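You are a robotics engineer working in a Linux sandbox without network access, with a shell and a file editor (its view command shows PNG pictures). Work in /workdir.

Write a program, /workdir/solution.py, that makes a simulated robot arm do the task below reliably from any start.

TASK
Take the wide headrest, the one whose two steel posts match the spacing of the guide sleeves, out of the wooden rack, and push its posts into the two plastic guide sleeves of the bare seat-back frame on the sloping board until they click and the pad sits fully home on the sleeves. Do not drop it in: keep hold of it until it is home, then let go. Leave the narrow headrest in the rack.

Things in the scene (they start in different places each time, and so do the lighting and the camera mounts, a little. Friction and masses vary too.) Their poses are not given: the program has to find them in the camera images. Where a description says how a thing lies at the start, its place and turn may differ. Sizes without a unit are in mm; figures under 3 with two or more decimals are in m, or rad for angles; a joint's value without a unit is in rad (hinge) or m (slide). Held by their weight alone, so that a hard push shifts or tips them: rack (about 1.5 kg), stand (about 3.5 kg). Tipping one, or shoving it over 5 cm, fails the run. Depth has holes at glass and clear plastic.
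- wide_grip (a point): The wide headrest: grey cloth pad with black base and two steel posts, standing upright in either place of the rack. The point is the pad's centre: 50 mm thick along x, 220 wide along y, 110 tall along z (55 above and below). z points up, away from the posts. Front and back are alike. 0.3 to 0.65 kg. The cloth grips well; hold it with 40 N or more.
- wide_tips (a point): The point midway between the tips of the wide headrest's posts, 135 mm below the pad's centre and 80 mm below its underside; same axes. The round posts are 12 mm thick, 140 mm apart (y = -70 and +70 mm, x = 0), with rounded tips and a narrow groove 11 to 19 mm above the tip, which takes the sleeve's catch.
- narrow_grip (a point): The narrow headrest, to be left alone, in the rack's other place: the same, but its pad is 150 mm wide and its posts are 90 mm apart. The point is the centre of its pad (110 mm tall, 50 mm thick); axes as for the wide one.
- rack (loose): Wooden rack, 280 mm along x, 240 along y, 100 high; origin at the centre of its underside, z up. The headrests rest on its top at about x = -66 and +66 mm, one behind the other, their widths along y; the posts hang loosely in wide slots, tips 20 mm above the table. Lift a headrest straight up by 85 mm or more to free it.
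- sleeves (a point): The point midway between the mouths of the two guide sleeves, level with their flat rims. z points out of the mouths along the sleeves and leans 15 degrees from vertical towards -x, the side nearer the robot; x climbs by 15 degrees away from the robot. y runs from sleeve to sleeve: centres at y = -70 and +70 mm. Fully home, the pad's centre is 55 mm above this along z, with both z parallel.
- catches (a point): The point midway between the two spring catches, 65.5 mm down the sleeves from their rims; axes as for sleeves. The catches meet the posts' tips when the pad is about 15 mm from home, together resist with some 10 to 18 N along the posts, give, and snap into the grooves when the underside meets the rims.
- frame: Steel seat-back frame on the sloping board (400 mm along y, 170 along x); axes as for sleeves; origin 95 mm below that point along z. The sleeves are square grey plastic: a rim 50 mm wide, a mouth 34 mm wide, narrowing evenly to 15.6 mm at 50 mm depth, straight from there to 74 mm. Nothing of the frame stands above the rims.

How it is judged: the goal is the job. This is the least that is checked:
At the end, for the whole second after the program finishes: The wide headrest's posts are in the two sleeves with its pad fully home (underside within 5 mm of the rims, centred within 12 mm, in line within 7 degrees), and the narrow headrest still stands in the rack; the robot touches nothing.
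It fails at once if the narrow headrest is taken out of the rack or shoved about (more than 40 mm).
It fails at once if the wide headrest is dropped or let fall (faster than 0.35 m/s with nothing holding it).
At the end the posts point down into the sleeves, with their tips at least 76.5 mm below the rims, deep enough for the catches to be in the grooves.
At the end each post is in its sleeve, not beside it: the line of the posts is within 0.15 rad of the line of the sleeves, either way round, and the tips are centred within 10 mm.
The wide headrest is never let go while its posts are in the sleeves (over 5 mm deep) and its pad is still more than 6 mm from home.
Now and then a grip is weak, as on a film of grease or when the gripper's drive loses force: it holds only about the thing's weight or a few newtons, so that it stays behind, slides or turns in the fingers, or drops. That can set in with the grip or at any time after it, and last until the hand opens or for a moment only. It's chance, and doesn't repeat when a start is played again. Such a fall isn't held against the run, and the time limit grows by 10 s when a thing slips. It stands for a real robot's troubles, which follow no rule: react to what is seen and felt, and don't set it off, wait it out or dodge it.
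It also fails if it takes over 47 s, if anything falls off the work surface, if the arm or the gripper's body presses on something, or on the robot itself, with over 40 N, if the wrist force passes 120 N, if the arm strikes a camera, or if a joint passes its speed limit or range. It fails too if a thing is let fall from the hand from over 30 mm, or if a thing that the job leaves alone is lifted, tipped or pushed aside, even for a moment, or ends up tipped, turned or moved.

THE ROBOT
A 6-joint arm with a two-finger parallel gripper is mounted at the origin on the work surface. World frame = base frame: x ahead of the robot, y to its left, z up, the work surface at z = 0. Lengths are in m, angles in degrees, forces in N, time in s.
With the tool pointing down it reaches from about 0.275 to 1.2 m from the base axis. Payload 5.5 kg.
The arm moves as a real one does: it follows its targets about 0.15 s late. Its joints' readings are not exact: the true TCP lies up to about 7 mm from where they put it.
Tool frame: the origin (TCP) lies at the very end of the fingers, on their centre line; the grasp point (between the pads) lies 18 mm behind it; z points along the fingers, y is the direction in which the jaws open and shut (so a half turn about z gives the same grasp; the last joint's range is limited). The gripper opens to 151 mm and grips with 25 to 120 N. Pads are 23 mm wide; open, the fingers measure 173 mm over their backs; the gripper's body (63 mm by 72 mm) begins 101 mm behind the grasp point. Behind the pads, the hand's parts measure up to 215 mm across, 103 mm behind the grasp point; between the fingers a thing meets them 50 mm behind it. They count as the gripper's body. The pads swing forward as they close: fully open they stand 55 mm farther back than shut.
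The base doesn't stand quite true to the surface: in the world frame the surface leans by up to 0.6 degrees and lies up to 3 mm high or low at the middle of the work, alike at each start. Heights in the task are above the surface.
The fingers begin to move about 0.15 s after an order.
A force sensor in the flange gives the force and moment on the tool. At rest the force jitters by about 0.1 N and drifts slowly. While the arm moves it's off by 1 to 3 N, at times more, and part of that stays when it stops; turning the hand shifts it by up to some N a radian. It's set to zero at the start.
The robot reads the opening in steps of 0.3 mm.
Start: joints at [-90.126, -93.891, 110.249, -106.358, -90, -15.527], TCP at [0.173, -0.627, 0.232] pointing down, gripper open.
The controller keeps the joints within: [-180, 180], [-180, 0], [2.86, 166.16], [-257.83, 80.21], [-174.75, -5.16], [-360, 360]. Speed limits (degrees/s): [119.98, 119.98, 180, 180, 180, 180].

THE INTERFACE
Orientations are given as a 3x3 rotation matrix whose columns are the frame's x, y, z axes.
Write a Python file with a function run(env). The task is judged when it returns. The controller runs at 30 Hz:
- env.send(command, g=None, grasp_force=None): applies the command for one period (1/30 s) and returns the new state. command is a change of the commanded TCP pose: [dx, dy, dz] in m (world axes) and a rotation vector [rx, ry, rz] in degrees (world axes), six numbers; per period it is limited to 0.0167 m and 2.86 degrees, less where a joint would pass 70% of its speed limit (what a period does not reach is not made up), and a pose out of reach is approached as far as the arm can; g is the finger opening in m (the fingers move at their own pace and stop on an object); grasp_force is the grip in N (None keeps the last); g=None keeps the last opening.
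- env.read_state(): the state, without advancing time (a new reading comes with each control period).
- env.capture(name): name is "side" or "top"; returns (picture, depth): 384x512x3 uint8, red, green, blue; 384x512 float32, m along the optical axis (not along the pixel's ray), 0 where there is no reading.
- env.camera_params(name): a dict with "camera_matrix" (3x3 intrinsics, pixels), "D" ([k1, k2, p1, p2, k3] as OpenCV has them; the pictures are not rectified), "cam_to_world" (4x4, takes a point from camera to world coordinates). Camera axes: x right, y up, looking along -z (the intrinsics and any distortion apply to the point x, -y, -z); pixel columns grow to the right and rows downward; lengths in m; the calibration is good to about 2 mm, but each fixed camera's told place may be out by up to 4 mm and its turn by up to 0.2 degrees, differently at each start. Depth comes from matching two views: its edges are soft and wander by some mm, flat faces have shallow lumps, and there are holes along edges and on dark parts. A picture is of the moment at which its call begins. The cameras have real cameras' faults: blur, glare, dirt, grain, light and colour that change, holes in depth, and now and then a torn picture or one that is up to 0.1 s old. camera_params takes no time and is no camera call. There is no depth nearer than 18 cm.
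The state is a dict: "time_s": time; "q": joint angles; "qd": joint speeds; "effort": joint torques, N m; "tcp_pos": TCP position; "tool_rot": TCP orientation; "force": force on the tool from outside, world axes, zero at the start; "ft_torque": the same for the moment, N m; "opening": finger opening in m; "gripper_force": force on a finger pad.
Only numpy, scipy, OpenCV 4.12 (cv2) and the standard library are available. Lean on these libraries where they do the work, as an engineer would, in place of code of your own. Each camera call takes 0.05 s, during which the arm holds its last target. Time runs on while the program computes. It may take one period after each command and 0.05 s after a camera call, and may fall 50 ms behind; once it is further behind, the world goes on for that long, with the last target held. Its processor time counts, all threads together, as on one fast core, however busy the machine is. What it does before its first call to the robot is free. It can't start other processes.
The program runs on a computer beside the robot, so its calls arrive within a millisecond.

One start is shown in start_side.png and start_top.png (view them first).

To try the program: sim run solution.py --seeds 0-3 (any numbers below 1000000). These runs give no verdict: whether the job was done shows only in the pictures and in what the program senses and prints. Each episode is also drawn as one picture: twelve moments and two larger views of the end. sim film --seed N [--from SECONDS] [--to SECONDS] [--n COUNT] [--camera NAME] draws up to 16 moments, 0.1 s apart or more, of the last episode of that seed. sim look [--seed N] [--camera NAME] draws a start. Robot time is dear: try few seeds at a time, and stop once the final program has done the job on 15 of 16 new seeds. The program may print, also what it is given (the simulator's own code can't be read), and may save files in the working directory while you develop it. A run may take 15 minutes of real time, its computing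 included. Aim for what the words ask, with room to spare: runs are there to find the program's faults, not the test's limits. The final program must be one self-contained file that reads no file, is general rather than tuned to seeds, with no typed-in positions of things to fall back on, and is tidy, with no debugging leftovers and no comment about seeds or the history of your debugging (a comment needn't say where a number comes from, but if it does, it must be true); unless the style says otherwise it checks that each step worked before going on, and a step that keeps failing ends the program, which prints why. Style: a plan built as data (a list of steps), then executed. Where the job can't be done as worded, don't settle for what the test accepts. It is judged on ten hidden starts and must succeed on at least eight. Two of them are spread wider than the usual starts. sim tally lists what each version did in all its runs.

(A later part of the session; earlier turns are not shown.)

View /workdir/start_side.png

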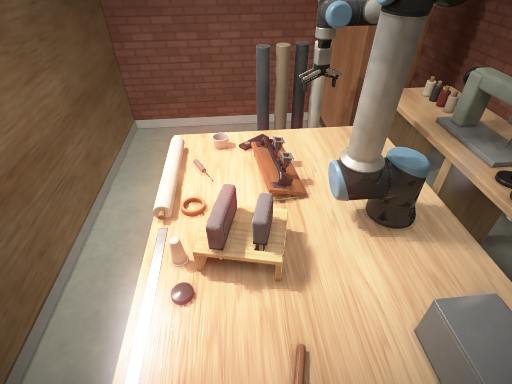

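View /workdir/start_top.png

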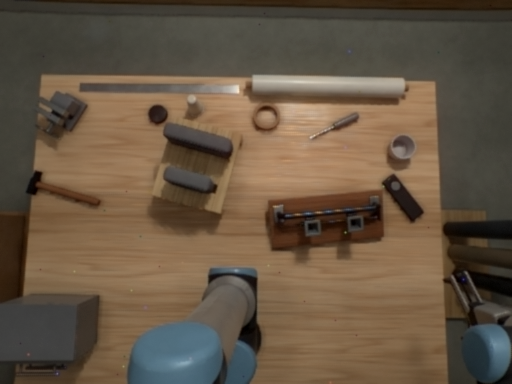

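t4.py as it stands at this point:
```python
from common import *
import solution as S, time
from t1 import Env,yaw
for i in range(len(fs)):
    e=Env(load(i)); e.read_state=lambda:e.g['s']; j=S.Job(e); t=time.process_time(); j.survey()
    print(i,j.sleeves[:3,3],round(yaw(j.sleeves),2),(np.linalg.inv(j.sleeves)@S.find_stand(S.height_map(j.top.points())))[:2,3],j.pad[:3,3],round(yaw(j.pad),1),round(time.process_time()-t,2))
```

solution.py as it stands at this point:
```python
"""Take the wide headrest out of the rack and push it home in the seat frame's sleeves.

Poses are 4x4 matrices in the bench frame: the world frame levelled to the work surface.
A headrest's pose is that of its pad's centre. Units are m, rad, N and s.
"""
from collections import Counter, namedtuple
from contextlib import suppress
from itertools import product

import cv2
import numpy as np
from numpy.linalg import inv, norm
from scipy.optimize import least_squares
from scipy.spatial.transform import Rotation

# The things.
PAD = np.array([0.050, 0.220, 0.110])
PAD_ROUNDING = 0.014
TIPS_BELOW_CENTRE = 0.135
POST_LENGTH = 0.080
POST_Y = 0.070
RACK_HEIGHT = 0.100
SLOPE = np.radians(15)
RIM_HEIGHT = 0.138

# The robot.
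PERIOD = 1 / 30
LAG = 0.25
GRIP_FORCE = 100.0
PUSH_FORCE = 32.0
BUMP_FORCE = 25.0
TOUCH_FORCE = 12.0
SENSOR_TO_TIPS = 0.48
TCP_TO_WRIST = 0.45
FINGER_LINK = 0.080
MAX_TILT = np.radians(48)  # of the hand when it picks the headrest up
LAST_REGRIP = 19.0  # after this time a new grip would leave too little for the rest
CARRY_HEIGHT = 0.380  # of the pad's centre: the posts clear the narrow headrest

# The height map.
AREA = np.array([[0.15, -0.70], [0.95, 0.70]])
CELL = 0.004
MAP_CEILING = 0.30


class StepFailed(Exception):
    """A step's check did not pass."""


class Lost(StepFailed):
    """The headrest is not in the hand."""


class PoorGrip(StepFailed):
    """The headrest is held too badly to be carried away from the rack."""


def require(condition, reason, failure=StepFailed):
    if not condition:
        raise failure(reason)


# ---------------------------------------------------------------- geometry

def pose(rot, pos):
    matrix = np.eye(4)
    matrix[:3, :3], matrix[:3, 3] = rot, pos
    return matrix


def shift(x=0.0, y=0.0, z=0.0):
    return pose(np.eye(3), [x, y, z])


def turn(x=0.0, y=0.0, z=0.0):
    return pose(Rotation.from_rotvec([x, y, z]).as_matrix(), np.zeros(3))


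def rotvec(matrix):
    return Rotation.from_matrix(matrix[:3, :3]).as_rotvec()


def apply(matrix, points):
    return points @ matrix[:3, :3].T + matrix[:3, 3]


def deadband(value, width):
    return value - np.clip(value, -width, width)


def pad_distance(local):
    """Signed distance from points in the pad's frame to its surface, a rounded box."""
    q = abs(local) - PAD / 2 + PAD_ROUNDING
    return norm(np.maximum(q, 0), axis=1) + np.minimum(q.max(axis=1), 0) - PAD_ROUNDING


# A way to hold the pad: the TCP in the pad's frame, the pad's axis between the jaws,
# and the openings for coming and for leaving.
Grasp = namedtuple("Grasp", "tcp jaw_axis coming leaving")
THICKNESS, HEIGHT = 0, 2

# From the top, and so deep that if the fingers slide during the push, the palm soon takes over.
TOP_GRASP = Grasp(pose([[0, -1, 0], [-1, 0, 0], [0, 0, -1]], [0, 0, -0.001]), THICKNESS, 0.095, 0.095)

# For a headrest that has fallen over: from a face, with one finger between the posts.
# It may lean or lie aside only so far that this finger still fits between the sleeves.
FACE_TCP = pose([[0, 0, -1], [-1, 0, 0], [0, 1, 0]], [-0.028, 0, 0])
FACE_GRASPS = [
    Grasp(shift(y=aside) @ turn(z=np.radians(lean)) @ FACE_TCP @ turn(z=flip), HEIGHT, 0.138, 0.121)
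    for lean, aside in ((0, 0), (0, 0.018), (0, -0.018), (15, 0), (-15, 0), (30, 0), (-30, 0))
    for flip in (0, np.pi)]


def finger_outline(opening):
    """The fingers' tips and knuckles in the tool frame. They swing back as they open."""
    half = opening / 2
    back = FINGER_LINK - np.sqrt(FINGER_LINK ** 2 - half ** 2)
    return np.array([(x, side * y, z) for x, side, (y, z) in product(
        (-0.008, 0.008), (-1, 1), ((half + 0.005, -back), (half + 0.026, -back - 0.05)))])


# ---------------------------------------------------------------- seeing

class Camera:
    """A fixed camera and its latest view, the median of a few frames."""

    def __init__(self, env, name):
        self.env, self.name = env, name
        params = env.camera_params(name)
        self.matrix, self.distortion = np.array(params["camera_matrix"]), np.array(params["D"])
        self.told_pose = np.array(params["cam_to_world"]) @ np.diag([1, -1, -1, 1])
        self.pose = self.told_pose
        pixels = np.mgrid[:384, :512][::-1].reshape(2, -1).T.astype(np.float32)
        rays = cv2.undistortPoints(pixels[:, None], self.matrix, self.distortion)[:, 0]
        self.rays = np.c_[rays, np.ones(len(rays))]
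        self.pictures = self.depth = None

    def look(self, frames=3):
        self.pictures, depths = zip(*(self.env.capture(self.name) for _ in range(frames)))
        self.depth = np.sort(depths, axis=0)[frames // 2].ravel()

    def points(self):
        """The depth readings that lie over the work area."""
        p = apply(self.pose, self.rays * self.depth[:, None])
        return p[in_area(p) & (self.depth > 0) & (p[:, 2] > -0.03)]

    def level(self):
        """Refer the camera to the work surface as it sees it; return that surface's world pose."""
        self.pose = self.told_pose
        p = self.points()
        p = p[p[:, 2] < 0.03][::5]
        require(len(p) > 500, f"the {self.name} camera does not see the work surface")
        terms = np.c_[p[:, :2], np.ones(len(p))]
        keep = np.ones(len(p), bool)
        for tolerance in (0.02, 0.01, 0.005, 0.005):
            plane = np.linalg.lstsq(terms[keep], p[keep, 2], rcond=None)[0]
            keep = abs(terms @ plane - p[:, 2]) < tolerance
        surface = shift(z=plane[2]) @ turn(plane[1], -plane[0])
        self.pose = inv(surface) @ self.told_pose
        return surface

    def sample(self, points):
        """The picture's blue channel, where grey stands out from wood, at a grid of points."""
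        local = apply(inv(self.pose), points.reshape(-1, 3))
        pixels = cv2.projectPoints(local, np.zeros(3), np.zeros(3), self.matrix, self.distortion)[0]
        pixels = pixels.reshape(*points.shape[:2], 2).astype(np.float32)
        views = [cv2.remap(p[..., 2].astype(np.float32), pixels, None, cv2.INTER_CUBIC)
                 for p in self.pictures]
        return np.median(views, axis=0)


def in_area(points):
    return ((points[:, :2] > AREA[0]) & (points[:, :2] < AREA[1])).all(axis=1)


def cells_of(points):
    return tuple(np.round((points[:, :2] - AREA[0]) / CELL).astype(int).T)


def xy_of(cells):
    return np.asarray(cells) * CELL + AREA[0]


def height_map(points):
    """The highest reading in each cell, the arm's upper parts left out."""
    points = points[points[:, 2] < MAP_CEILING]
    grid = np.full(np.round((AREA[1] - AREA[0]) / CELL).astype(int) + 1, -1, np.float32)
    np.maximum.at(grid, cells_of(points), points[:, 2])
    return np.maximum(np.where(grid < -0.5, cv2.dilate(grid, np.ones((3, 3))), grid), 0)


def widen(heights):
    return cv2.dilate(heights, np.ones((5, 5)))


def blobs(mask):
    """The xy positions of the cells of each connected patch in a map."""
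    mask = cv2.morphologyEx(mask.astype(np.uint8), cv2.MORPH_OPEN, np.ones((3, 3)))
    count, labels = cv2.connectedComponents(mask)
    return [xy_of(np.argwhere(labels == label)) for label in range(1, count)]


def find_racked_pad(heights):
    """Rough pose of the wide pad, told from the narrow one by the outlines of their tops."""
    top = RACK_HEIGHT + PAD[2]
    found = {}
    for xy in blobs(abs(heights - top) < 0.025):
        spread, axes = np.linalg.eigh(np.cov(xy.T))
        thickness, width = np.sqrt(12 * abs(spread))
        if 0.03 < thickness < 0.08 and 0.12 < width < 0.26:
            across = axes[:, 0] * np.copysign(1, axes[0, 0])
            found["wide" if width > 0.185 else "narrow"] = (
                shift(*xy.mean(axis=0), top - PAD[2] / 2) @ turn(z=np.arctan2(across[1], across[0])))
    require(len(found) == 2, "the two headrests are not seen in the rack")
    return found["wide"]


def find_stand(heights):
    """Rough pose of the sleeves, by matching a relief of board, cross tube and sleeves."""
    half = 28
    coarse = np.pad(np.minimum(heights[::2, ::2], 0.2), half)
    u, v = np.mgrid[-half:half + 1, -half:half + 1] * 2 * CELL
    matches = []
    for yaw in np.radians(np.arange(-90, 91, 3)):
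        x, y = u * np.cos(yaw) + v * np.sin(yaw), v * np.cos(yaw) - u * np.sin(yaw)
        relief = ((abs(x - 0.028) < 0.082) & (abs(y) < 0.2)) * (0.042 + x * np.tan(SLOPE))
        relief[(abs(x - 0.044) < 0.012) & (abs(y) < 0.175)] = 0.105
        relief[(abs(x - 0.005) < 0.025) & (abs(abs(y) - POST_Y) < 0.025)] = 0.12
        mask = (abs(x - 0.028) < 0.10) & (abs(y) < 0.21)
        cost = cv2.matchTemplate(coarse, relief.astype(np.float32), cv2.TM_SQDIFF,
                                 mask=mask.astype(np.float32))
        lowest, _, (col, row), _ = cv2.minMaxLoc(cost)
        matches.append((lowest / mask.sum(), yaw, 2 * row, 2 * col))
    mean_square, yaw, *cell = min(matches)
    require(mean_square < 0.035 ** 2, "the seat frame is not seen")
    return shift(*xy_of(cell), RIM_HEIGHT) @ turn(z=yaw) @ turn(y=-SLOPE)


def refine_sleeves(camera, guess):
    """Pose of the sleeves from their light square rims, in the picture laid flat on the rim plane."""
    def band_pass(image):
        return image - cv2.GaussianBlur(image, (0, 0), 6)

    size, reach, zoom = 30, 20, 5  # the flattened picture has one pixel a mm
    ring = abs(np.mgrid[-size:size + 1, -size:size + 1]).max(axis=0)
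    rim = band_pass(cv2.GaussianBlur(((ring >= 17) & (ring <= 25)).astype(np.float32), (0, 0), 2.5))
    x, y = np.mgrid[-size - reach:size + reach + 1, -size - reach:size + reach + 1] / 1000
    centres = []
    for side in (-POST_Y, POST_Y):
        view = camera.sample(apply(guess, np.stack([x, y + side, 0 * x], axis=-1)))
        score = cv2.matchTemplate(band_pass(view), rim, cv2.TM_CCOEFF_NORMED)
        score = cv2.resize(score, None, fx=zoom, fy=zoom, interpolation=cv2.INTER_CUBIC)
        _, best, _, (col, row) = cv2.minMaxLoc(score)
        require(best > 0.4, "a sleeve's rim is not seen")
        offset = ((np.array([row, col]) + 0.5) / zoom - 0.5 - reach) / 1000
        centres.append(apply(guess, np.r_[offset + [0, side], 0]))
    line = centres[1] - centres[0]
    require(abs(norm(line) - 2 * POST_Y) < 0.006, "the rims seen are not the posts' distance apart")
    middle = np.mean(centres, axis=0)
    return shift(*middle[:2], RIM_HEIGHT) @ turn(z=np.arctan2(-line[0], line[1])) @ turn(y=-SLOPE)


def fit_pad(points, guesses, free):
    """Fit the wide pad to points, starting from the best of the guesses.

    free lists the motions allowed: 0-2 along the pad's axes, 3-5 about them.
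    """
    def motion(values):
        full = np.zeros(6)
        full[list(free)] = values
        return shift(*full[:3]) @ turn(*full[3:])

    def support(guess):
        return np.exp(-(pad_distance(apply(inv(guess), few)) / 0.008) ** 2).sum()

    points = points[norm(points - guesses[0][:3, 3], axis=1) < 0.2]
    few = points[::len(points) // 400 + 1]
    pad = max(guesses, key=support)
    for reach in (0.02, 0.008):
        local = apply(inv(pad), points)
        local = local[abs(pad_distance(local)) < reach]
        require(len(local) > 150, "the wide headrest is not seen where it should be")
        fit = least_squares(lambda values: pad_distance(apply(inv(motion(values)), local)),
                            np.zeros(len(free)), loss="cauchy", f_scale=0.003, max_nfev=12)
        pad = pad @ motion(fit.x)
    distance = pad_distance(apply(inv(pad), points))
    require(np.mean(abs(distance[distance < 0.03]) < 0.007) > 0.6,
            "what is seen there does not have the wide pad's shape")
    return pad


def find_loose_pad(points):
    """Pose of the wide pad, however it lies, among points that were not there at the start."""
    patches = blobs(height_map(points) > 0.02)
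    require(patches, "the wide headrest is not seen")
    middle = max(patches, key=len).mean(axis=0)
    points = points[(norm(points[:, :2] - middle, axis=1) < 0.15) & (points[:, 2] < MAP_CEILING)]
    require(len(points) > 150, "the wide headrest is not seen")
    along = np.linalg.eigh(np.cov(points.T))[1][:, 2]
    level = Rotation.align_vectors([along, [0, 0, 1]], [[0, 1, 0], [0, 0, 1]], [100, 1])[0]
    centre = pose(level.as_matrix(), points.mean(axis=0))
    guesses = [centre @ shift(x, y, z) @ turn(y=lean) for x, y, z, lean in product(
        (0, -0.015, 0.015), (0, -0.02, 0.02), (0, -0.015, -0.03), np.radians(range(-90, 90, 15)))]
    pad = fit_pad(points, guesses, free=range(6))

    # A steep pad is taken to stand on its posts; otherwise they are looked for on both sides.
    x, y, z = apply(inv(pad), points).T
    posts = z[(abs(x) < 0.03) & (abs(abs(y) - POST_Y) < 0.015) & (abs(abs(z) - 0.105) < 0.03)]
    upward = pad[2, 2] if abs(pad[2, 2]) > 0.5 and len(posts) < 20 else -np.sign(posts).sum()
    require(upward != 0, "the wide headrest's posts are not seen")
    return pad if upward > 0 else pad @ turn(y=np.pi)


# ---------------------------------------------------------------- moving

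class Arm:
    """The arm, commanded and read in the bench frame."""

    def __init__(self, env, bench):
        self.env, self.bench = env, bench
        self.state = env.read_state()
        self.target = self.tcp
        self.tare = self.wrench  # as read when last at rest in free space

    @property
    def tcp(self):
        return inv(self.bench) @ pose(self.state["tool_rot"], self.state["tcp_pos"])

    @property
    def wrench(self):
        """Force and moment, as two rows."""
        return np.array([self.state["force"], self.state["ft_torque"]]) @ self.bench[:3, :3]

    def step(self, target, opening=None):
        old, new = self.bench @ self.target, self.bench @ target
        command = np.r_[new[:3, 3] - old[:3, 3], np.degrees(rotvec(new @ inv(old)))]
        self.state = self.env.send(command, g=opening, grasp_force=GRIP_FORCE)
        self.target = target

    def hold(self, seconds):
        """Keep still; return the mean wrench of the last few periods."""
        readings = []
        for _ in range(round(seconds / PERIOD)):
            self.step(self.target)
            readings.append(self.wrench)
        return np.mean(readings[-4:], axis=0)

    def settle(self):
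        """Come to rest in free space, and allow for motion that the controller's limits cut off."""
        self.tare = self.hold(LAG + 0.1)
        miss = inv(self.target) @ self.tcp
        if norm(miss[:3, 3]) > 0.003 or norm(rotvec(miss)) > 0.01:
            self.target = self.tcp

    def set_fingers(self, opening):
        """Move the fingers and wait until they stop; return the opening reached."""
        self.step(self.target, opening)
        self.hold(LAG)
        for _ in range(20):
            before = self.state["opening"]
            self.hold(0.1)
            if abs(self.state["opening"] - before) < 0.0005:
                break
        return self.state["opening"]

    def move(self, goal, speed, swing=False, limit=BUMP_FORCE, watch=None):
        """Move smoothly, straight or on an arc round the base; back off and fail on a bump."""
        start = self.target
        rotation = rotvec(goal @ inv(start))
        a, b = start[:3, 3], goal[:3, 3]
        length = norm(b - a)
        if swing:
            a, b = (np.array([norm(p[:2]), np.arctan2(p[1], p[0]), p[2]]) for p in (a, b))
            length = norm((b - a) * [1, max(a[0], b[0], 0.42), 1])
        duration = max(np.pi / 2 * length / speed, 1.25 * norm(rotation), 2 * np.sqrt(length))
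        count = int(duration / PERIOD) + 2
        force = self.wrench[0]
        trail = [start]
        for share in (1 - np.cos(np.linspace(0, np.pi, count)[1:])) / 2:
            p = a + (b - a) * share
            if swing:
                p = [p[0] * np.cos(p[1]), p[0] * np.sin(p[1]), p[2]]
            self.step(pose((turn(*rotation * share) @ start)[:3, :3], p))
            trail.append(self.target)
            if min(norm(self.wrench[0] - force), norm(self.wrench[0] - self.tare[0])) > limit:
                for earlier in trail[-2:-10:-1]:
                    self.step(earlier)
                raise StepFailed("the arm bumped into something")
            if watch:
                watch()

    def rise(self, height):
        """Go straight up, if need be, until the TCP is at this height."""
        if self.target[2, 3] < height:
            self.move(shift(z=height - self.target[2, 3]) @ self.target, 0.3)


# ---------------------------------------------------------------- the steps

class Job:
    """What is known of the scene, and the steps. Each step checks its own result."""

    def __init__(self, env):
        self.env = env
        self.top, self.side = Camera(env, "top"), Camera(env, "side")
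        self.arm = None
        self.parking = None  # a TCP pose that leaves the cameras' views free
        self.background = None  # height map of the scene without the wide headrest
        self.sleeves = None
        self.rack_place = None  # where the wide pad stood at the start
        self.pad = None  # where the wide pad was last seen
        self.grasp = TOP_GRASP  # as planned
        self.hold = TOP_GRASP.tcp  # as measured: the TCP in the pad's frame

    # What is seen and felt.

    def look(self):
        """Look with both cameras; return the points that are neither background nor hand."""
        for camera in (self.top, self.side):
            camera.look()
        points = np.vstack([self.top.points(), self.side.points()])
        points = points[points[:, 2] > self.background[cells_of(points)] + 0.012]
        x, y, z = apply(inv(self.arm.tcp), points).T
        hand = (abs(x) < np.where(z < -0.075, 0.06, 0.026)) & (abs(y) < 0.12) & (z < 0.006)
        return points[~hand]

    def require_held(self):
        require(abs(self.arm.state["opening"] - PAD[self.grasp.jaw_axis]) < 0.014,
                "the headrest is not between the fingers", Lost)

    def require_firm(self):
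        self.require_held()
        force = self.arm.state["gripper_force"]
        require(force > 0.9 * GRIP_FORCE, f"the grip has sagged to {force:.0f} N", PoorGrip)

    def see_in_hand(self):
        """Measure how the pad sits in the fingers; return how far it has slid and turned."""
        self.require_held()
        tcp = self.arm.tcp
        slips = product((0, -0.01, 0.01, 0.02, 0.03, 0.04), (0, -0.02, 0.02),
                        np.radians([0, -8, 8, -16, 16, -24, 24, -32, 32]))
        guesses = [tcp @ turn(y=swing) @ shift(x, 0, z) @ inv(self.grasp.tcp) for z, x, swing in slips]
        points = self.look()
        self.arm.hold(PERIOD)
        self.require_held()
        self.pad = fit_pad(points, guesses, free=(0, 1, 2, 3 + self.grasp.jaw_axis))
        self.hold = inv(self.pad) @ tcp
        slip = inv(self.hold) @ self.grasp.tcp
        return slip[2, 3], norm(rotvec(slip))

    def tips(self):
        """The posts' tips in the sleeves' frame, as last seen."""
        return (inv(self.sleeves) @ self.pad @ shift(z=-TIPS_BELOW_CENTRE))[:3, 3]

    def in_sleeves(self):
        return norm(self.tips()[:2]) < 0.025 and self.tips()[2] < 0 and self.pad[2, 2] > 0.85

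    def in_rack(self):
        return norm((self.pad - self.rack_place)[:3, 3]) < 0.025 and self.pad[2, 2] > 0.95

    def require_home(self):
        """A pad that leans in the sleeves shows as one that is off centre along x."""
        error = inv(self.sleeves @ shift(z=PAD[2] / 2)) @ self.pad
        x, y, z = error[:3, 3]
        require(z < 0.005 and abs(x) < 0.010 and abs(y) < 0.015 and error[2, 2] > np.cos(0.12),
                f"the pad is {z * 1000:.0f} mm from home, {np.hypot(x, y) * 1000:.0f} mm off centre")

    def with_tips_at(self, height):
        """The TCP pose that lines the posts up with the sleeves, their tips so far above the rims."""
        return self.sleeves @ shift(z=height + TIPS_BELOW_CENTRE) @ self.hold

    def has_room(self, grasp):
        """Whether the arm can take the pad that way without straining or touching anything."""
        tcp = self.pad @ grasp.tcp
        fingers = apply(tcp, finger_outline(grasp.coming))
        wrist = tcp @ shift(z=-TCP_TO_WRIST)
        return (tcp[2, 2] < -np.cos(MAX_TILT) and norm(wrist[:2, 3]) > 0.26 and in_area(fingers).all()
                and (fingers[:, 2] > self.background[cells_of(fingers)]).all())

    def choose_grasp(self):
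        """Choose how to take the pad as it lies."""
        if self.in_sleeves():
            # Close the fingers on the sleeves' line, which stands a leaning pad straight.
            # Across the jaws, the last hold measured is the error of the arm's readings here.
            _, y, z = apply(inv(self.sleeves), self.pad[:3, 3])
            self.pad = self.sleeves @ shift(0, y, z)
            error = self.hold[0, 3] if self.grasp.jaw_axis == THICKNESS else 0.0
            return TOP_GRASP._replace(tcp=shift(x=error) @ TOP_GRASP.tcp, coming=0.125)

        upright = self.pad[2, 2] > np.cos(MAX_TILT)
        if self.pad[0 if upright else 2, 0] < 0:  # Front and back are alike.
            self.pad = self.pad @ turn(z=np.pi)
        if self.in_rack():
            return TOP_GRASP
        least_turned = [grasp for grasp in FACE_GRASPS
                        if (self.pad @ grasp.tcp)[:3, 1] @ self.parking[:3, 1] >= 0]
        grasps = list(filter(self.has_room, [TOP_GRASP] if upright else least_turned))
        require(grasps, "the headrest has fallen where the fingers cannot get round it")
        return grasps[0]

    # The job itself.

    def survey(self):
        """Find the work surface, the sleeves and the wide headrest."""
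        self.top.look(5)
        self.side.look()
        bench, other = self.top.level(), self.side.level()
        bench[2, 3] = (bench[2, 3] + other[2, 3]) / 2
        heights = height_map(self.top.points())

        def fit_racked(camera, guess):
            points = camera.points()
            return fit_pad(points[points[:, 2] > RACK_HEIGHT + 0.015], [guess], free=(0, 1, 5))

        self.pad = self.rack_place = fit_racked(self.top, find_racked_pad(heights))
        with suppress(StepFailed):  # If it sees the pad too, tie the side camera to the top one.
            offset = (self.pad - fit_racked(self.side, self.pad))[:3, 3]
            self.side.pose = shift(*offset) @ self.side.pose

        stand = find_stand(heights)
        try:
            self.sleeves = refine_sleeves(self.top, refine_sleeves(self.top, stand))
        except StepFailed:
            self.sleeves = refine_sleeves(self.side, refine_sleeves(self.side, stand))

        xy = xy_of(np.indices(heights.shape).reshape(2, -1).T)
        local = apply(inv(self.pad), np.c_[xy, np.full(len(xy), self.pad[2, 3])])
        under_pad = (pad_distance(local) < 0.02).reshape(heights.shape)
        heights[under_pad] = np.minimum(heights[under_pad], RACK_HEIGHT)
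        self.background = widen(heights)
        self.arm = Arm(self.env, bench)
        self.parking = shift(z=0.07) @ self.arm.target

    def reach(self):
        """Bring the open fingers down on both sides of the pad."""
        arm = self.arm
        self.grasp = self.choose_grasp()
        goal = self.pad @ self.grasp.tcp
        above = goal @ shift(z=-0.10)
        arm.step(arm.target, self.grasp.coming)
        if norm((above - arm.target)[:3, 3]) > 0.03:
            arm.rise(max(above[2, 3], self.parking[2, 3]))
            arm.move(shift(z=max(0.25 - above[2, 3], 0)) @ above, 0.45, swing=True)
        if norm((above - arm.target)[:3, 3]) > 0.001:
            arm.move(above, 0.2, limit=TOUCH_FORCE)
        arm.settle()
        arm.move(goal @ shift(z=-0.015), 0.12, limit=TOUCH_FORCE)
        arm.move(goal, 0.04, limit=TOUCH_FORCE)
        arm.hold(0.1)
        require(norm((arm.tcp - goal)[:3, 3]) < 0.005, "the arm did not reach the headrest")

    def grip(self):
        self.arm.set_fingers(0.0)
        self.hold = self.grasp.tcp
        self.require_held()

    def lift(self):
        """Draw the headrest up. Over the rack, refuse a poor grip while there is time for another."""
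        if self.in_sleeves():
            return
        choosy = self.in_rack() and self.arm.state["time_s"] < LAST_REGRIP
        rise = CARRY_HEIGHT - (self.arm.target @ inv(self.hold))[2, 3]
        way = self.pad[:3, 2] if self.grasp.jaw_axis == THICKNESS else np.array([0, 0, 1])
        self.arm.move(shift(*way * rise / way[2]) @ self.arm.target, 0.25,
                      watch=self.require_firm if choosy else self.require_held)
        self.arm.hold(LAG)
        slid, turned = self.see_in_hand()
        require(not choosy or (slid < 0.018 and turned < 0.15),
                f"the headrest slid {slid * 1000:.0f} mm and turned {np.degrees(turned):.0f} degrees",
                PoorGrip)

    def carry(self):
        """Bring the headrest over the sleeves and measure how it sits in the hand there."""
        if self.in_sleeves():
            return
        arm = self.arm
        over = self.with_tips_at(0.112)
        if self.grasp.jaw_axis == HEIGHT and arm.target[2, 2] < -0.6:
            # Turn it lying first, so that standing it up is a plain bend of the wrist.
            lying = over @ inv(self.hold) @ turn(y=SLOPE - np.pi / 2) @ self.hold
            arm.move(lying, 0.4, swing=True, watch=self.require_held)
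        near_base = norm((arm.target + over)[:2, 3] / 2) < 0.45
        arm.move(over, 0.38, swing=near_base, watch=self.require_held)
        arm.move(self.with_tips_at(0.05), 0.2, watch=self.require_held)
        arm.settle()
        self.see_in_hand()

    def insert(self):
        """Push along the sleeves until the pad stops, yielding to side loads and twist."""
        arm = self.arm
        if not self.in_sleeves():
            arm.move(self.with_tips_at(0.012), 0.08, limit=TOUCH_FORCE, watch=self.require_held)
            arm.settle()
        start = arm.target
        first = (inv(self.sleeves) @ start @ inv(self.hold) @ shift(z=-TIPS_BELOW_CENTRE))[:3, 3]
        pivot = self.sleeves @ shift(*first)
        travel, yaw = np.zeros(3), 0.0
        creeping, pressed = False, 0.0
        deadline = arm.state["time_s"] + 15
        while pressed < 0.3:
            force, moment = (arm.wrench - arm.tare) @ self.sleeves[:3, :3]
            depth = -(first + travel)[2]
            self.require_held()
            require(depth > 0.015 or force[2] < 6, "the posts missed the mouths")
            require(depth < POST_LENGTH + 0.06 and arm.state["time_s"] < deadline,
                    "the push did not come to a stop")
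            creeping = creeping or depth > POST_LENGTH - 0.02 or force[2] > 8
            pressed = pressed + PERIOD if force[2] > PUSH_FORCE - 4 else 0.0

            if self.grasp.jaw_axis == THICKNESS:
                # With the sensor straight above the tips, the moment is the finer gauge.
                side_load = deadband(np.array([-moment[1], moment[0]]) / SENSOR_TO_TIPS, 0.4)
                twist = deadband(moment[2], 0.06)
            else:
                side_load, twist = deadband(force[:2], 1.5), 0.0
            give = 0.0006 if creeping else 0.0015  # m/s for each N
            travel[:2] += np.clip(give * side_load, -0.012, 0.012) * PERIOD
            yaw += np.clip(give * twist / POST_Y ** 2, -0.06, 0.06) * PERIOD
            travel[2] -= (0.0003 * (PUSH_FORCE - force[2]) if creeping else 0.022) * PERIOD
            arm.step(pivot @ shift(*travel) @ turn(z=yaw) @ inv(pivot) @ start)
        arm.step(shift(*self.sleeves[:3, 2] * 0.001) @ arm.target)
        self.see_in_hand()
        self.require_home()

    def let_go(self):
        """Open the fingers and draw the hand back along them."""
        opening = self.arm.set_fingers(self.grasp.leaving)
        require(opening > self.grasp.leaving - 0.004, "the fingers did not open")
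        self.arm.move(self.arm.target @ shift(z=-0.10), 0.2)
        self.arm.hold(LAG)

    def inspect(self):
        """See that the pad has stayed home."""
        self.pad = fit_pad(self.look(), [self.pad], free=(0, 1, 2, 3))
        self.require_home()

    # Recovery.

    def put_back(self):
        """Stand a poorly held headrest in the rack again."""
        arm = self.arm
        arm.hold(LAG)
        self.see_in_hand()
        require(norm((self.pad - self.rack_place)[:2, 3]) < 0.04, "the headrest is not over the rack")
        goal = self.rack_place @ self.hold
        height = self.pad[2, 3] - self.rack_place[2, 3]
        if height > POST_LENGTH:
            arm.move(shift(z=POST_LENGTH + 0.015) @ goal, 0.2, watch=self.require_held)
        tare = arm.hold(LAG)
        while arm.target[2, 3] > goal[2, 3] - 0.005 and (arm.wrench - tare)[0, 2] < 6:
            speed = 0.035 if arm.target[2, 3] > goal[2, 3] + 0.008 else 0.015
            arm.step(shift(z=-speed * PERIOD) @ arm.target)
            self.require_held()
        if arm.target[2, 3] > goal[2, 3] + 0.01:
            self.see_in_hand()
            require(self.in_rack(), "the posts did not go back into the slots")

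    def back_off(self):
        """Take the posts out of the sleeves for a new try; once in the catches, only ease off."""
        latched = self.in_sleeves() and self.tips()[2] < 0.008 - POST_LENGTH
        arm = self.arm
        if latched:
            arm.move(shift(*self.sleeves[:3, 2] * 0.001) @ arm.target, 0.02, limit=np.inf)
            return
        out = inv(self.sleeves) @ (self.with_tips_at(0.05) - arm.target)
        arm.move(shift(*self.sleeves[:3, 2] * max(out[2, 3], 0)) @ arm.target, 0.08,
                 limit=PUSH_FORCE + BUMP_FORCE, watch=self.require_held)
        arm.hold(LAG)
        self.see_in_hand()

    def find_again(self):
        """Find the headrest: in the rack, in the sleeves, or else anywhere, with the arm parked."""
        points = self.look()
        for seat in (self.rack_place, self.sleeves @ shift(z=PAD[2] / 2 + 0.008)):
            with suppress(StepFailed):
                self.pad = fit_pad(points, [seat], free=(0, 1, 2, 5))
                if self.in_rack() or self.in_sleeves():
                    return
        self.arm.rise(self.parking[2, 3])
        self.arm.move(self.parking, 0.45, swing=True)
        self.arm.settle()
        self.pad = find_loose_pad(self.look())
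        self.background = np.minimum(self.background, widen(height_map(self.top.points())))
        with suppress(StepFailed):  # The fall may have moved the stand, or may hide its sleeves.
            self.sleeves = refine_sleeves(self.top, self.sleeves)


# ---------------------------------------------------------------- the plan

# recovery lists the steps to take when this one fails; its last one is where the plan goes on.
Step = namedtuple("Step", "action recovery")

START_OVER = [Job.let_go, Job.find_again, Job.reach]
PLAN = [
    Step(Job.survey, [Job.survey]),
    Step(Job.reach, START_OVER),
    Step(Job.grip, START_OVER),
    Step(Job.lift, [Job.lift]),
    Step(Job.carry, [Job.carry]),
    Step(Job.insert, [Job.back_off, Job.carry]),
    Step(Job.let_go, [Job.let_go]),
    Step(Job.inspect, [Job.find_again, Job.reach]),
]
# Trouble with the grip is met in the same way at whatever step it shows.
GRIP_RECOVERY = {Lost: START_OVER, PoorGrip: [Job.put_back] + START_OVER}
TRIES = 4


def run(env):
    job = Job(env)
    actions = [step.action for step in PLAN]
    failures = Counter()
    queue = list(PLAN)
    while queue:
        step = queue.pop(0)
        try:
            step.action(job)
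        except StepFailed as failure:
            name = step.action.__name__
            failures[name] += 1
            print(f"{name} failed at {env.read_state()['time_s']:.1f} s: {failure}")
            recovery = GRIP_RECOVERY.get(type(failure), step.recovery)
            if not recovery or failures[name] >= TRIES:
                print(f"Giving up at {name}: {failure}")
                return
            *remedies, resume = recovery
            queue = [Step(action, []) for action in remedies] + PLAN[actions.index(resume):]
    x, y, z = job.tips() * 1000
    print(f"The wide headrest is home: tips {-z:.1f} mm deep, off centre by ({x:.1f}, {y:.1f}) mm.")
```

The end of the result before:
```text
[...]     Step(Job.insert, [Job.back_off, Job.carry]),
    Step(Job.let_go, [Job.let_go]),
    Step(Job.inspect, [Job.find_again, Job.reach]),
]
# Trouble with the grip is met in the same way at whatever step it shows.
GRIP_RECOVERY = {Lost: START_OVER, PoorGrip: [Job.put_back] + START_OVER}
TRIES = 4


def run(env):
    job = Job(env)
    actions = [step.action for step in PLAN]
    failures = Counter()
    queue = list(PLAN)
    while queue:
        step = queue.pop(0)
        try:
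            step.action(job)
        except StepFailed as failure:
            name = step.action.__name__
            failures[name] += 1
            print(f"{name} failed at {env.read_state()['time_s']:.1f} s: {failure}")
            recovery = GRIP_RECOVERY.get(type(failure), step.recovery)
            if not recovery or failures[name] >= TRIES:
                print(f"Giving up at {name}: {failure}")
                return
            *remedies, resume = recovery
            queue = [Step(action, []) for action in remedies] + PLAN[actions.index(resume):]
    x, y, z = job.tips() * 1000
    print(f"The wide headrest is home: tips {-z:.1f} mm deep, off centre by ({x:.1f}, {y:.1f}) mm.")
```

```bash
cd /workdir; python3 - <<'E'
import re
s=open('solution.py').read()
def rep(a,b):
    global s
    assert s.count(a)==1,(s.count(a),a); s=s.replace(a,b)
s=s.replace('.hold(','.wait(').replace('def hold(','def wait(')
s=re.sub(r'self\.hold\b','self.in_hand',s)
rep('''        arm.move(goal, 0.04, limit=TOUCH_FORCE)
''','''        with suppress(StepFailed):  # The palm may meet the pad a little early.
            arm.move(goal, 0.04, limit=TOUCH_FORCE)
''')
rep('[:3, 3]) < 0.005, "the arm did not','[:3, 3]) < 0.012, "the arm did not')
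rep('''    def grip(self):
''','''    def grip(self):
        """Close the fingers, and see that they stop at the pad's size."""
''')
rep('''        first = (inv(self.sleeves) @ start @ inv(self.in_hand) @ shift(z=-TIPS_BELOW_CENTRE))[:3, 3]
''','''        first = apply(inv(self.sleeves) @ start @ inv(self.in_hand), TIPS)
''')
rep("return (inv(self.sleeves) @ self.pad @ shift(z=-TIPS_BELOW_CENTRE))[:3, 3]","return apply(inv(self.sleeves) @ self.pad, TIPS)")
rep("shift(z=height + TIPS_BELOW_CENTRE)","shift(z=height - TIPS[2])")
rep("TIPS_BELOW_CENTRE = 0.135\n","TIPS = np.array([0, 0, -0.135])  # midway between the posts' tips, in the pad's frame\n")
rep("LAG = 0.25\n","LAG = 0.25  # enough for the arm or the fingers to catch up with an order\n")
rep("PUSH_FORCE = 32.0\n","PUSH_FORCE = 32.0  # well over what the catches resist, under what the palm may press with\n")
open('solution.py','w').write(s)
E
python3 -c "import solution"; grep -n "TIPS_BELOW\|DEV\|VERBOSE\|SHARE" solution.py; sim run solution.py --seeds 100-107 | grep -v "drawn\|printed"
```

```text
seed 100: ran (23.5 s, 0.33 s of it while the program computed)
  peaks (forces smoothed over 0.04 s; joint_speed as a share of its limit): {'wrist_N': 31.08, 'joint_speed': 0.37}
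    The wide headrest is home: tips 80.7 mm deep, off centre by (-3.8, 1.6) mm.
seed 101: ran (24.77 s, 0.33 s of it while the program computed)
  peaks (forces smoothed over 0.04 s; joint_speed as a share of its limit): {'wrist_N': 31.26, 'joint_speed': 0.49}
    The wide headrest is home: tips 80.5 mm deep, off centre by (-1.7, 0.2) mm.
seed 102: ran (22.8 s, 0.33 s of it while the program computed)
  peaks (forces smoothed over 0.04 s; joint_speed as a share of its limit): {'wrist_N': 31.03, 'joint_speed': 0.4}
    The wide headrest is home: tips 80.6 mm deep, off centre by (-3.7, -1.6) mm.
seed 103: ran (25.32 s, 0.33 s of it while the program computed)
  peaks (forces smoothed over 0.04 s; joint_speed as a share of its limit): {'wrist_N': 29.92, 'joint_speed': 0.49}
    The wide headrest is home: tips 81.3 mm deep, off centre by (-3.3, -0.9) mm.
seed 104: ran (22.72 s, 0.28 s of it while the program computed)
  peaks (forces smoothed over 0.04 s; joint_speed as a share of its limit): {'wrist_N': 26.13, 'joint_speed': 0.46}
    The wide headrest is home: tips 81.8 mm deep, off centre by (-1.8, 5.0) mm.
seed 105: ran (23.01 s, 0.31 s of it while the program computed)
  peaks (forces smoothed over 0.04 s; joint_speed as a share of its limit): {'wrist_N': 27.11, 'joint_speed': 0.33}
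    The wide headrest is home: tips 80.3 mm deep, off centre by (-1.6, -0.9) mm.
seed 106: ran (25.02 s, 0.26 s of it while the program computed)
  peaks (forces smoothed over 0.04 s; joint_speed as a share of its limit): {'wrist_N': 28.17, 'joint_speed': 0.43}
    The wide headrest is home: tips 82.1 mm deep, off centre by (-0.1, 0.3) mm.
seed 107: ran (22.09 s, 0.29 s of it while the program computed)
  peaks (forces smoothed over 0.04 s; joint_speed as a share of its limit): {'wrist_N': 28.72, 'joint_speed': 0.4}
    The wide headrest is home: tips 81.2 mm deep, off centre by (-1.0, -0.8) mm.
8 run
```

```bash
cd /workdir; sim run solution.py --seeds 108-115 | grep -v "drawn\|printed"; python3 -c "
import cv2,glob,numpy as np
fs=[sorted(glob.glob(f'pics/film_*_{s}.png'))[-1] for s in range(100,116)]
ims=[cv2.resize(cv2.imread(f)[790:1110,730:1050],None,fx=1.4,fy=1.4,interpolation=cv2.INTER_CUBIC) for f in fs]
cv2.imwrite('pics/ends.png',np.vstack([np.hstack(ims[i*4:i*4+4]) for i in range(4)]))"; sim tally
```

View /workdir/pics/ends.png

```text
seed 108: ran (22.65 s, 0.22 s of it while the program computed)
  peaks (forces smoothed over 0.04 s; joint_speed as a share of its limit): {'wrist_N': 27.7, 'joint_speed': 0.37}
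    The wide headrest is home: tips 81.4 mm deep, off centre by (-2.5, -2.4) mm.
seed 109: ran (26.12 s, 0.29 s of it while the program computed)
  peaks (forces smoothed over 0.04 s; joint_speed as a share of its limit): {'wrist_N': 28.74, 'joint_speed': 0.48}
    The wide headrest is home: tips 80.5 mm deep, off centre by (0.4, 1.7) mm.
seed 110: ran (24.21 s, 0.28 s of it while the program computed)
  peaks (forces smoothed over 0.04 s; joint_speed as a share of its limit): {'wrist_N': 28.41, 'joint_speed': 0.41}
    The wide headrest is home: tips 82.0 mm deep, off centre by (-2.0, -0.6) mm.
seed 111: ran (22.36 s, 0.23 s of it while the program computed)
  peaks (forces smoothed over 0.04 s; joint_speed as a share of its limit): {'wrist_N': 36.81, 'joint_speed': 0.33}
    The wide headrest is home: tips 80.1 mm deep, off centre by (-3.0, 5.8) mm.
seed 112: ran (22.78 s, 0.25 s of it while the program computed)
  peaks (forces smoothed over 0.04 s; joint_speed as a share of its limit): {'wrist_N': 35.38, 'joint_speed': 0.37}
    The wide headrest is home: tips 81.1 mm deep, off centre by (-4.8, -4.7) mm.
seed 113: ran (22.69 s, 0.26 s of it while the program computed)
  peaks (forces smoothed over 0.04 s; joint_speed as a share of its limit): {'wrist_N': 27.53, 'joint_speed': 0.33}
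    The wide headrest is home: tips 81.0 mm deep, off centre by (-1.2, 3.7) mm.
seed 114: ran (25.93 s, 0.27 s of it while the program computed)
  peaks (forces smoothed over 0.04 s; joint_speed as a share of its limit): {'wrist_N': 31.9, 'joint_speed': 0.39}
    The wide headrest is home: tips 79.1 mm deep, off centre by (-2.3, 1.5) mm.
seed 115: ran (25.44 s, 0.28 s of it while the program computed)
  peaks (forces smoothed over 0.04 s; joint_speed as a share of its limit): {'wrist_N': 29.65, 'joint_speed': 0.46}
    The wide headrest is home: tips 82.0 mm deep, off centre by (-1.2, 0.6) mm.
8 run
versions 1-9: 26 runs
version 10, f_carry.py: 1 runs, on seeds 14; peak wrist force 36 N, highest fall 120 mm, largest shift of a thing to be left alone 0 mm
version 11, f_carry.py: 1 runs, on seeds 14; peak wrist force 29 N, highest fall 84 mm, largest shift of a thing to be left alone 1 mm
version 12, f_sag.py: 1 runs, on seeds 16; peak wrist force 56 N, highest fall 0 mm, largest shift of a thing to be left alone 3 mm
version 13, f_midlift.py: 1 runs, on seeds 17; peak wrist force 13 N, highest fall 70 mm, largest shift of a thing to be left alone 6 mm
version 14, f_sleeve.py: 1 runs, on seeds 18; peak wrist force 40 N, highest fall 36 mm, largest shift of a thing to be left alone 0 mm
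version 15, f_miss.py: 1 runs, on seeds 19; peak wrist force 30 N, highest fall 0 mm, largest shift of a thing to be left alone 0 mm
version 16, f_carry.py: 1 runs, on seeds 20; peak wrist force 12 N, highest fall 115 mm, largest shift of a thing to be left alone 175 mm
version 17, f_sleeve.py: 1 runs, on seeds 18; peak wrist force 31 N, highest fall 39 mm, largest shift of a thing to be left alone 0 mm
version 18, f_miss.py: 1 runs, on seeds 19; peak wrist force 29 N, highest fall 0 mm, largest shift of a thing to be left alone 0 mm
version 19, f_carry.py: 1 runs, on seeds 20; peak wrist force 30 N, highest fall 186 mm, largest shift of a thing to be left alone 0 mm
version 20, f_slide.py: 1 runs, on seeds 21; peak wrist force 37 N, highest fall 0 mm, largest shift of a thing to be left alone 0 mm
version 21, solution.py as it stands: 16 runs, on seeds 100-115; peak wrist force 37 N, highest fall 0 mm, largest shift of a thing to be left alone 1 mm
```

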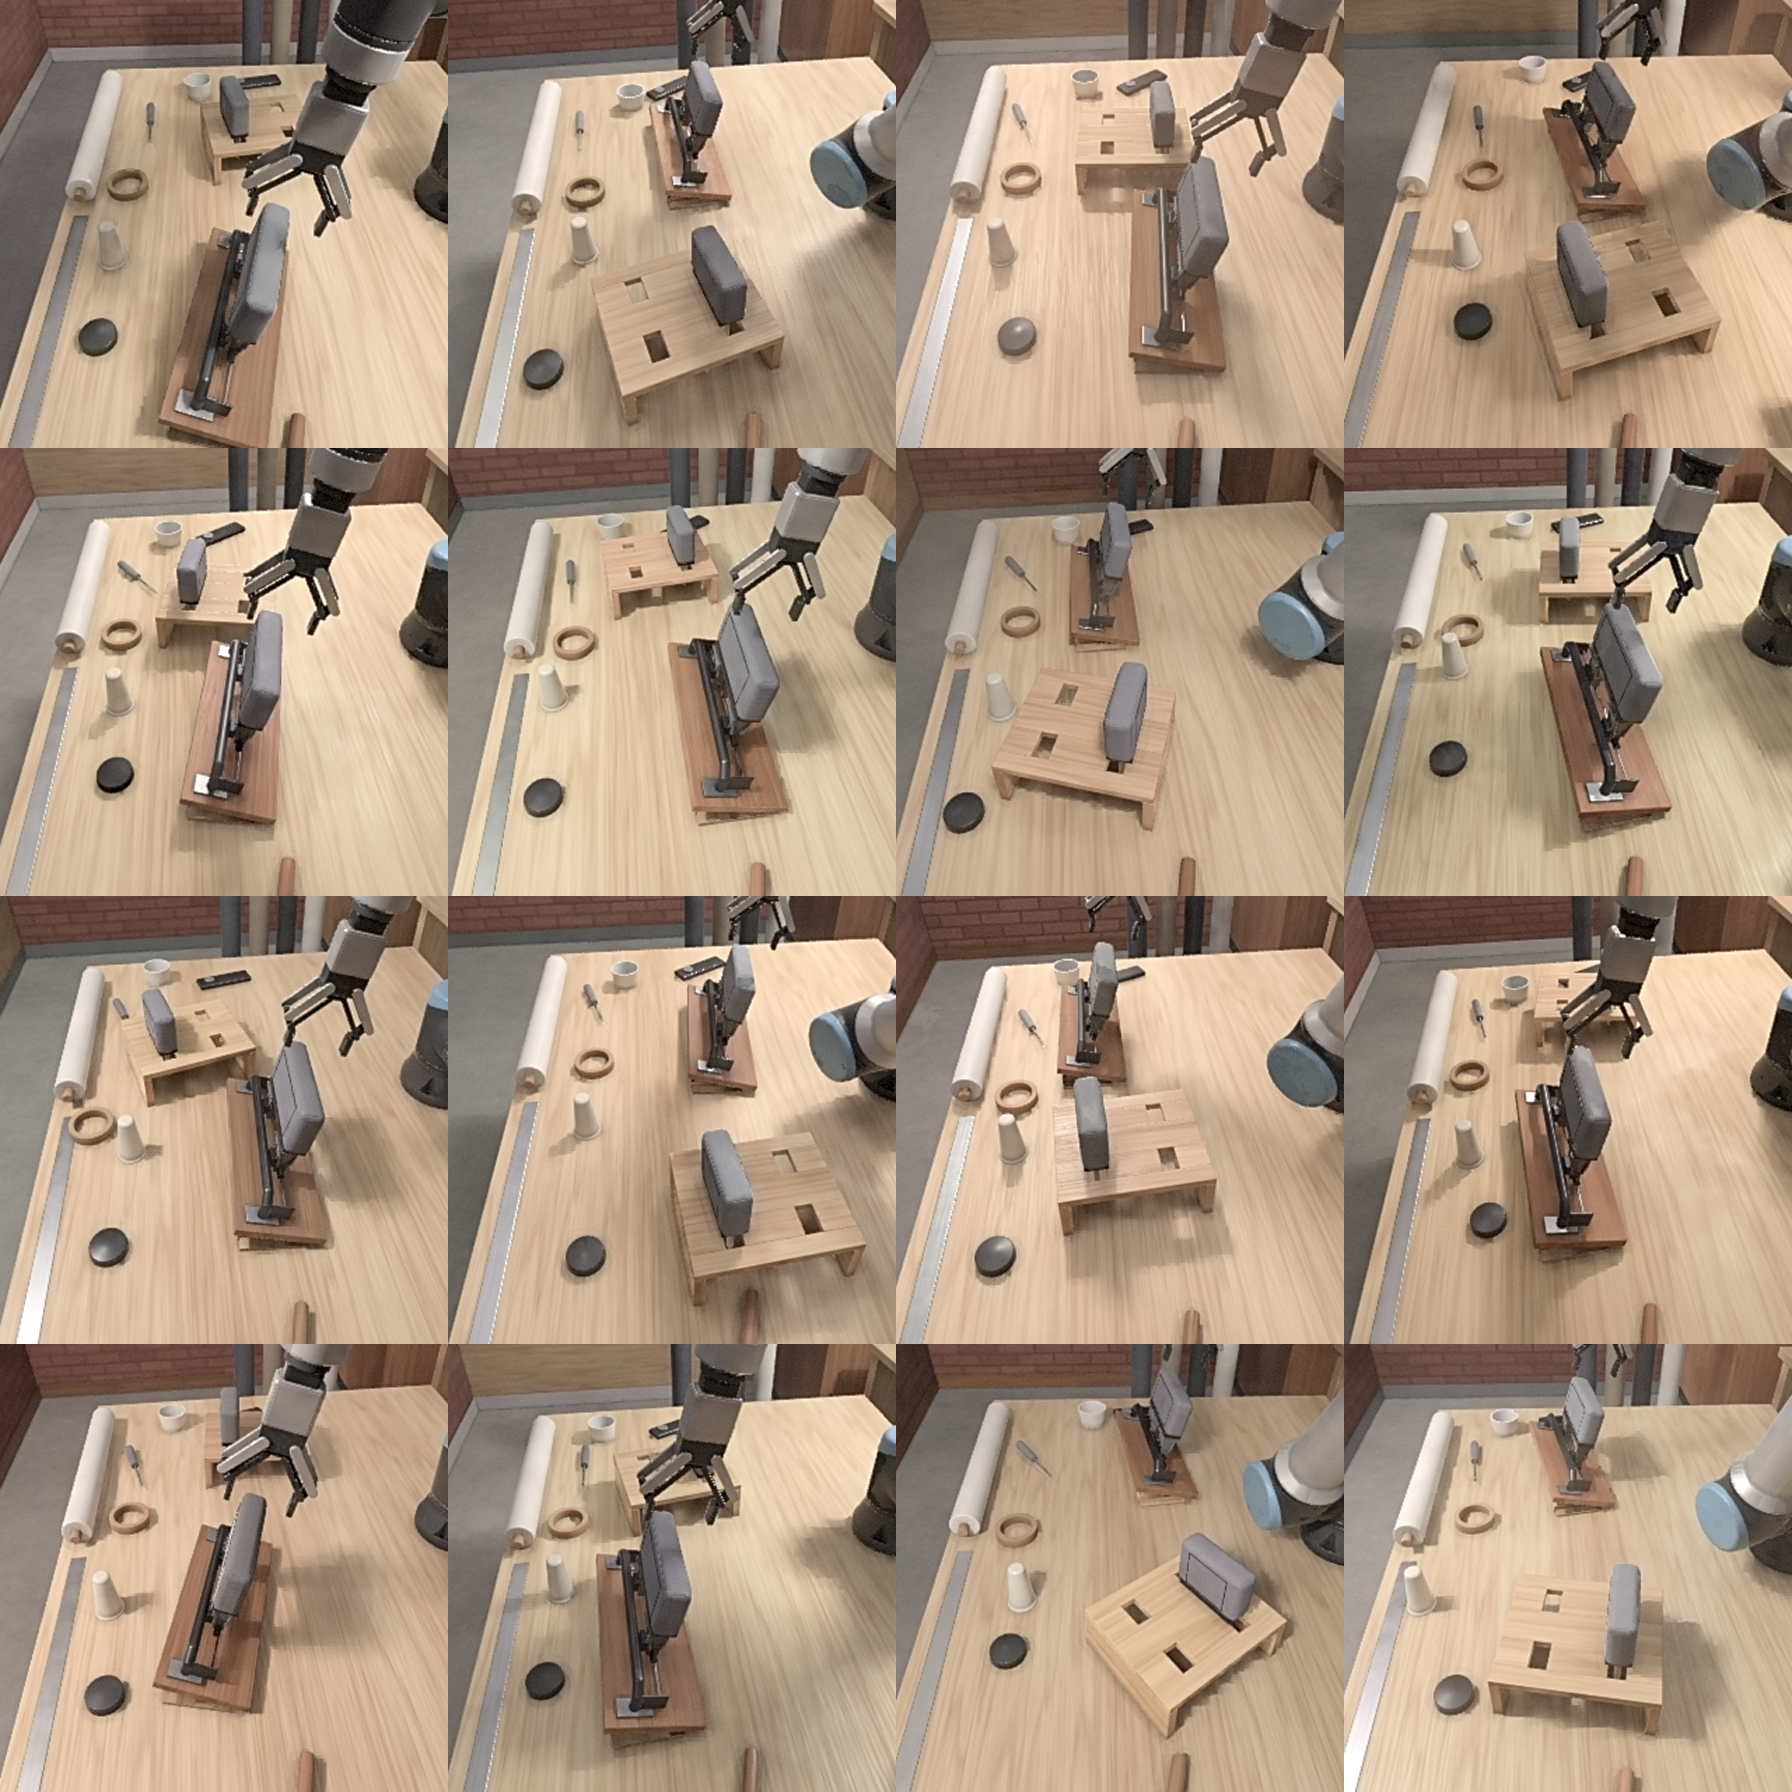

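```bash
cd /workdir; grep -v '# DEV' with_prints.py | sed -E 's/\.hold\(/.wait(/g; s/def hold\(/def wait(/; s/self\.hold\b/self.in_hand/g' | diff - solution.py | grep '^[<>]' | cut -c1-130; grep -c '\.hold' solution.py
for t in 21.5 22.7; do sim film --seed 112 --from $t --to $t --n 1 --camera side; done; python3 -c "
import cv2,glob,numpy as np
ims=[cv2.resize(cv2.imread(f)[200:380,220:400],None,fx=4,fy=4,interpolation=cv2.INTER_CUBIC) for f in sorted(glob.glob('pics/part_*_112.png'))]
cv2.imwrite('pics/c.png',np.hstack(ims+[cv2.absdiff(*ims)*3]))"
```

View /workdir/pics/c.png

```text
< TIPS_BELOW_CENTRE = 0.135
> TIPS = np.array([0, 0, -0.135])  # midway between the posts' tips, in the pad's frame
< LAG = 0.25
> LAG = 0.25  # enough for the arm or the fingers to catch up with an order
< PUSH_FORCE = 32.0
> PUSH_FORCE = 32.0  # well over what the catches resist, under what the palm may press with
> LAST_REGRIP = 19.0  # after this time a new grip would leave too little for the rest
<         return (inv(self.sleeves) @ self.pad @ shift(z=-TIPS_BELOW_CENTRE))[:3, 3]
>         return apply(inv(self.sleeves) @ self.pad, TIPS)
<         return self.sleeves @ shift(z=height + TIPS_BELOW_CENTRE) @ self.in_hand
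>         return self.sleeves @ shift(z=height - TIPS[2]) @ self.in_hand
<         arm.move(goal, 0.04, limit=TOUCH_FORCE)
>         with suppress(StepFailed):  # The palm may meet the pad a little early.
>             arm.move(goal, 0.04, limit=TOUCH_FORCE)
<         require(norm((arm.tcp - goal)[:3, 3]) < 0.005, "the arm did not reach the headrest")
>         require(norm((arm.tcp - goal)[:3, 3]) < 0.012, "the arm did not reach the headrest")
>         """Close the fingers, and see that they stop at the pad's size."""
<         """Draw the headrest up. Over the rack, where it can be mended, refuse a poor grip."""
>         """Draw the headrest up. Over the rack, refuse a poor grip while there is time for another."""
<         racked = self.in_rack()
>         choosy = self.in_rack() and self.arm.state["time_s"] < LAST_REGRIP
<                       watch=self.require_firm if racked else self.require_held)
>                       watch=self.require_firm if choosy else self.require_held)
<         require(not racked or (slid < 0.018 and turned < 0.15),
>         require(not choosy or (slid < 0.018 and turned < 0.15),
<         slid, turned = self.see_in_hand()
>         self.see_in_hand()
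<         first = (inv(self.sleeves) @ start @ inv(self.in_hand) @ shift(z=-TIPS_BELOW_CENTRE))[:3, 3]
>         first = apply(inv(self.sleeves) @ start @ inv(self.in_hand), TIPS)
<     print("The wide headrest is home.")
>     x, y, z = job.tips() * 1000
>     print(f"The wide headrest is home: tips {-z:.1f} mm deep, off centre by ({x:.1f}, {y:.1f}) mm.")
0
picture: /workdir/pics/part_7_112.png
picture: /workdir/pics/part_8_112.png
```

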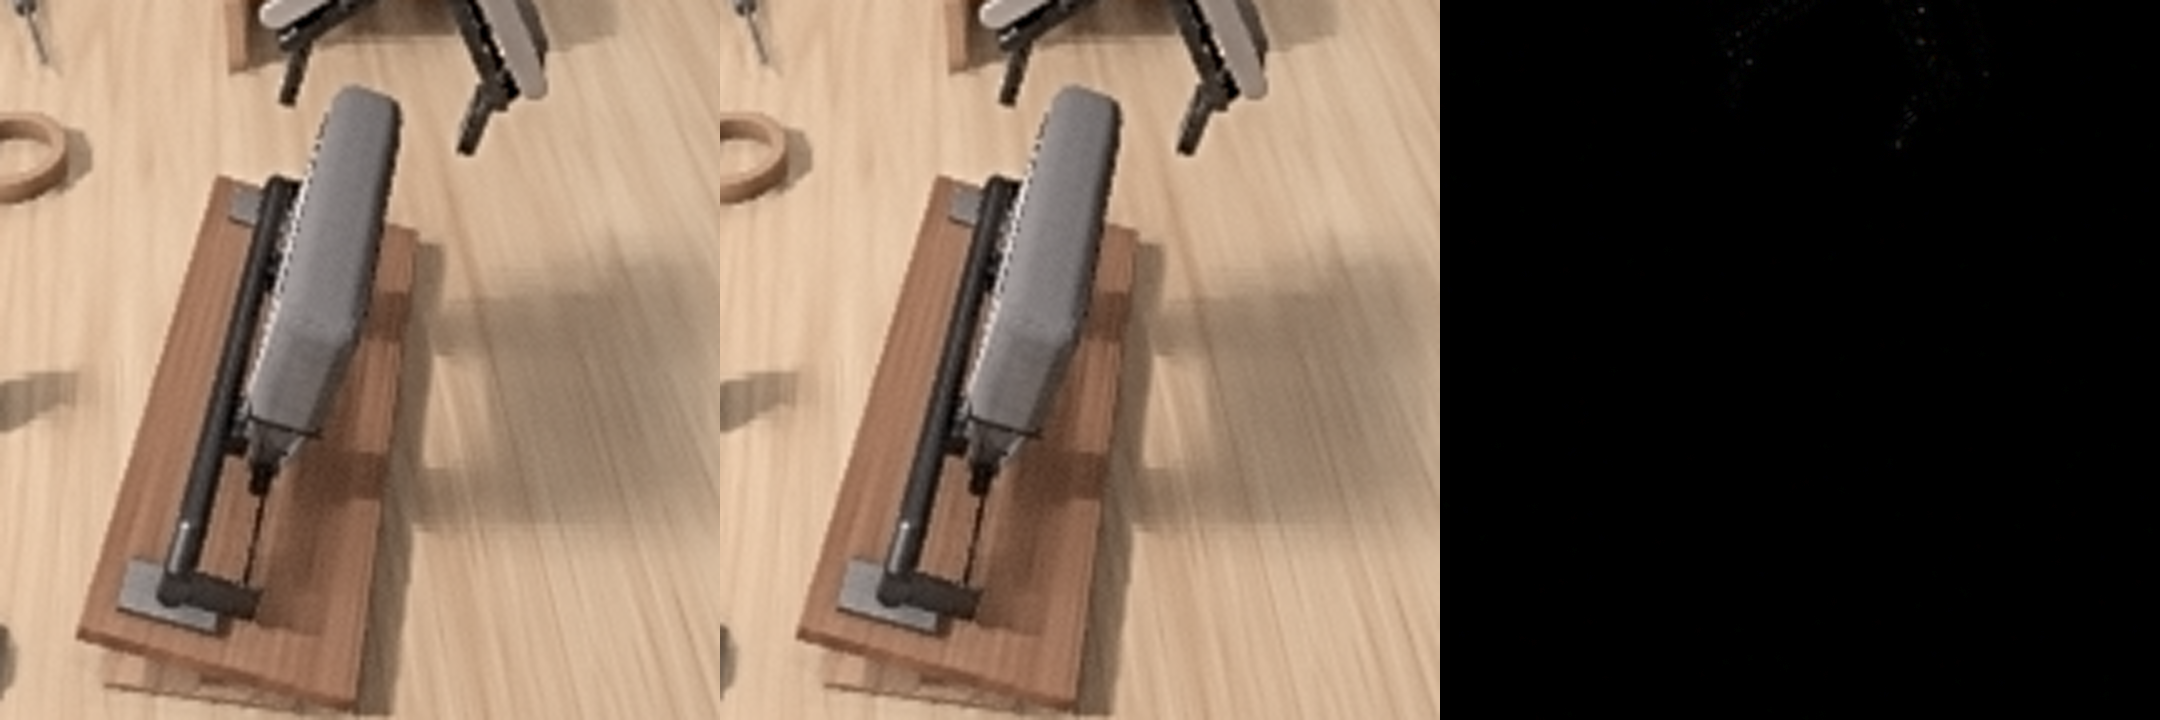

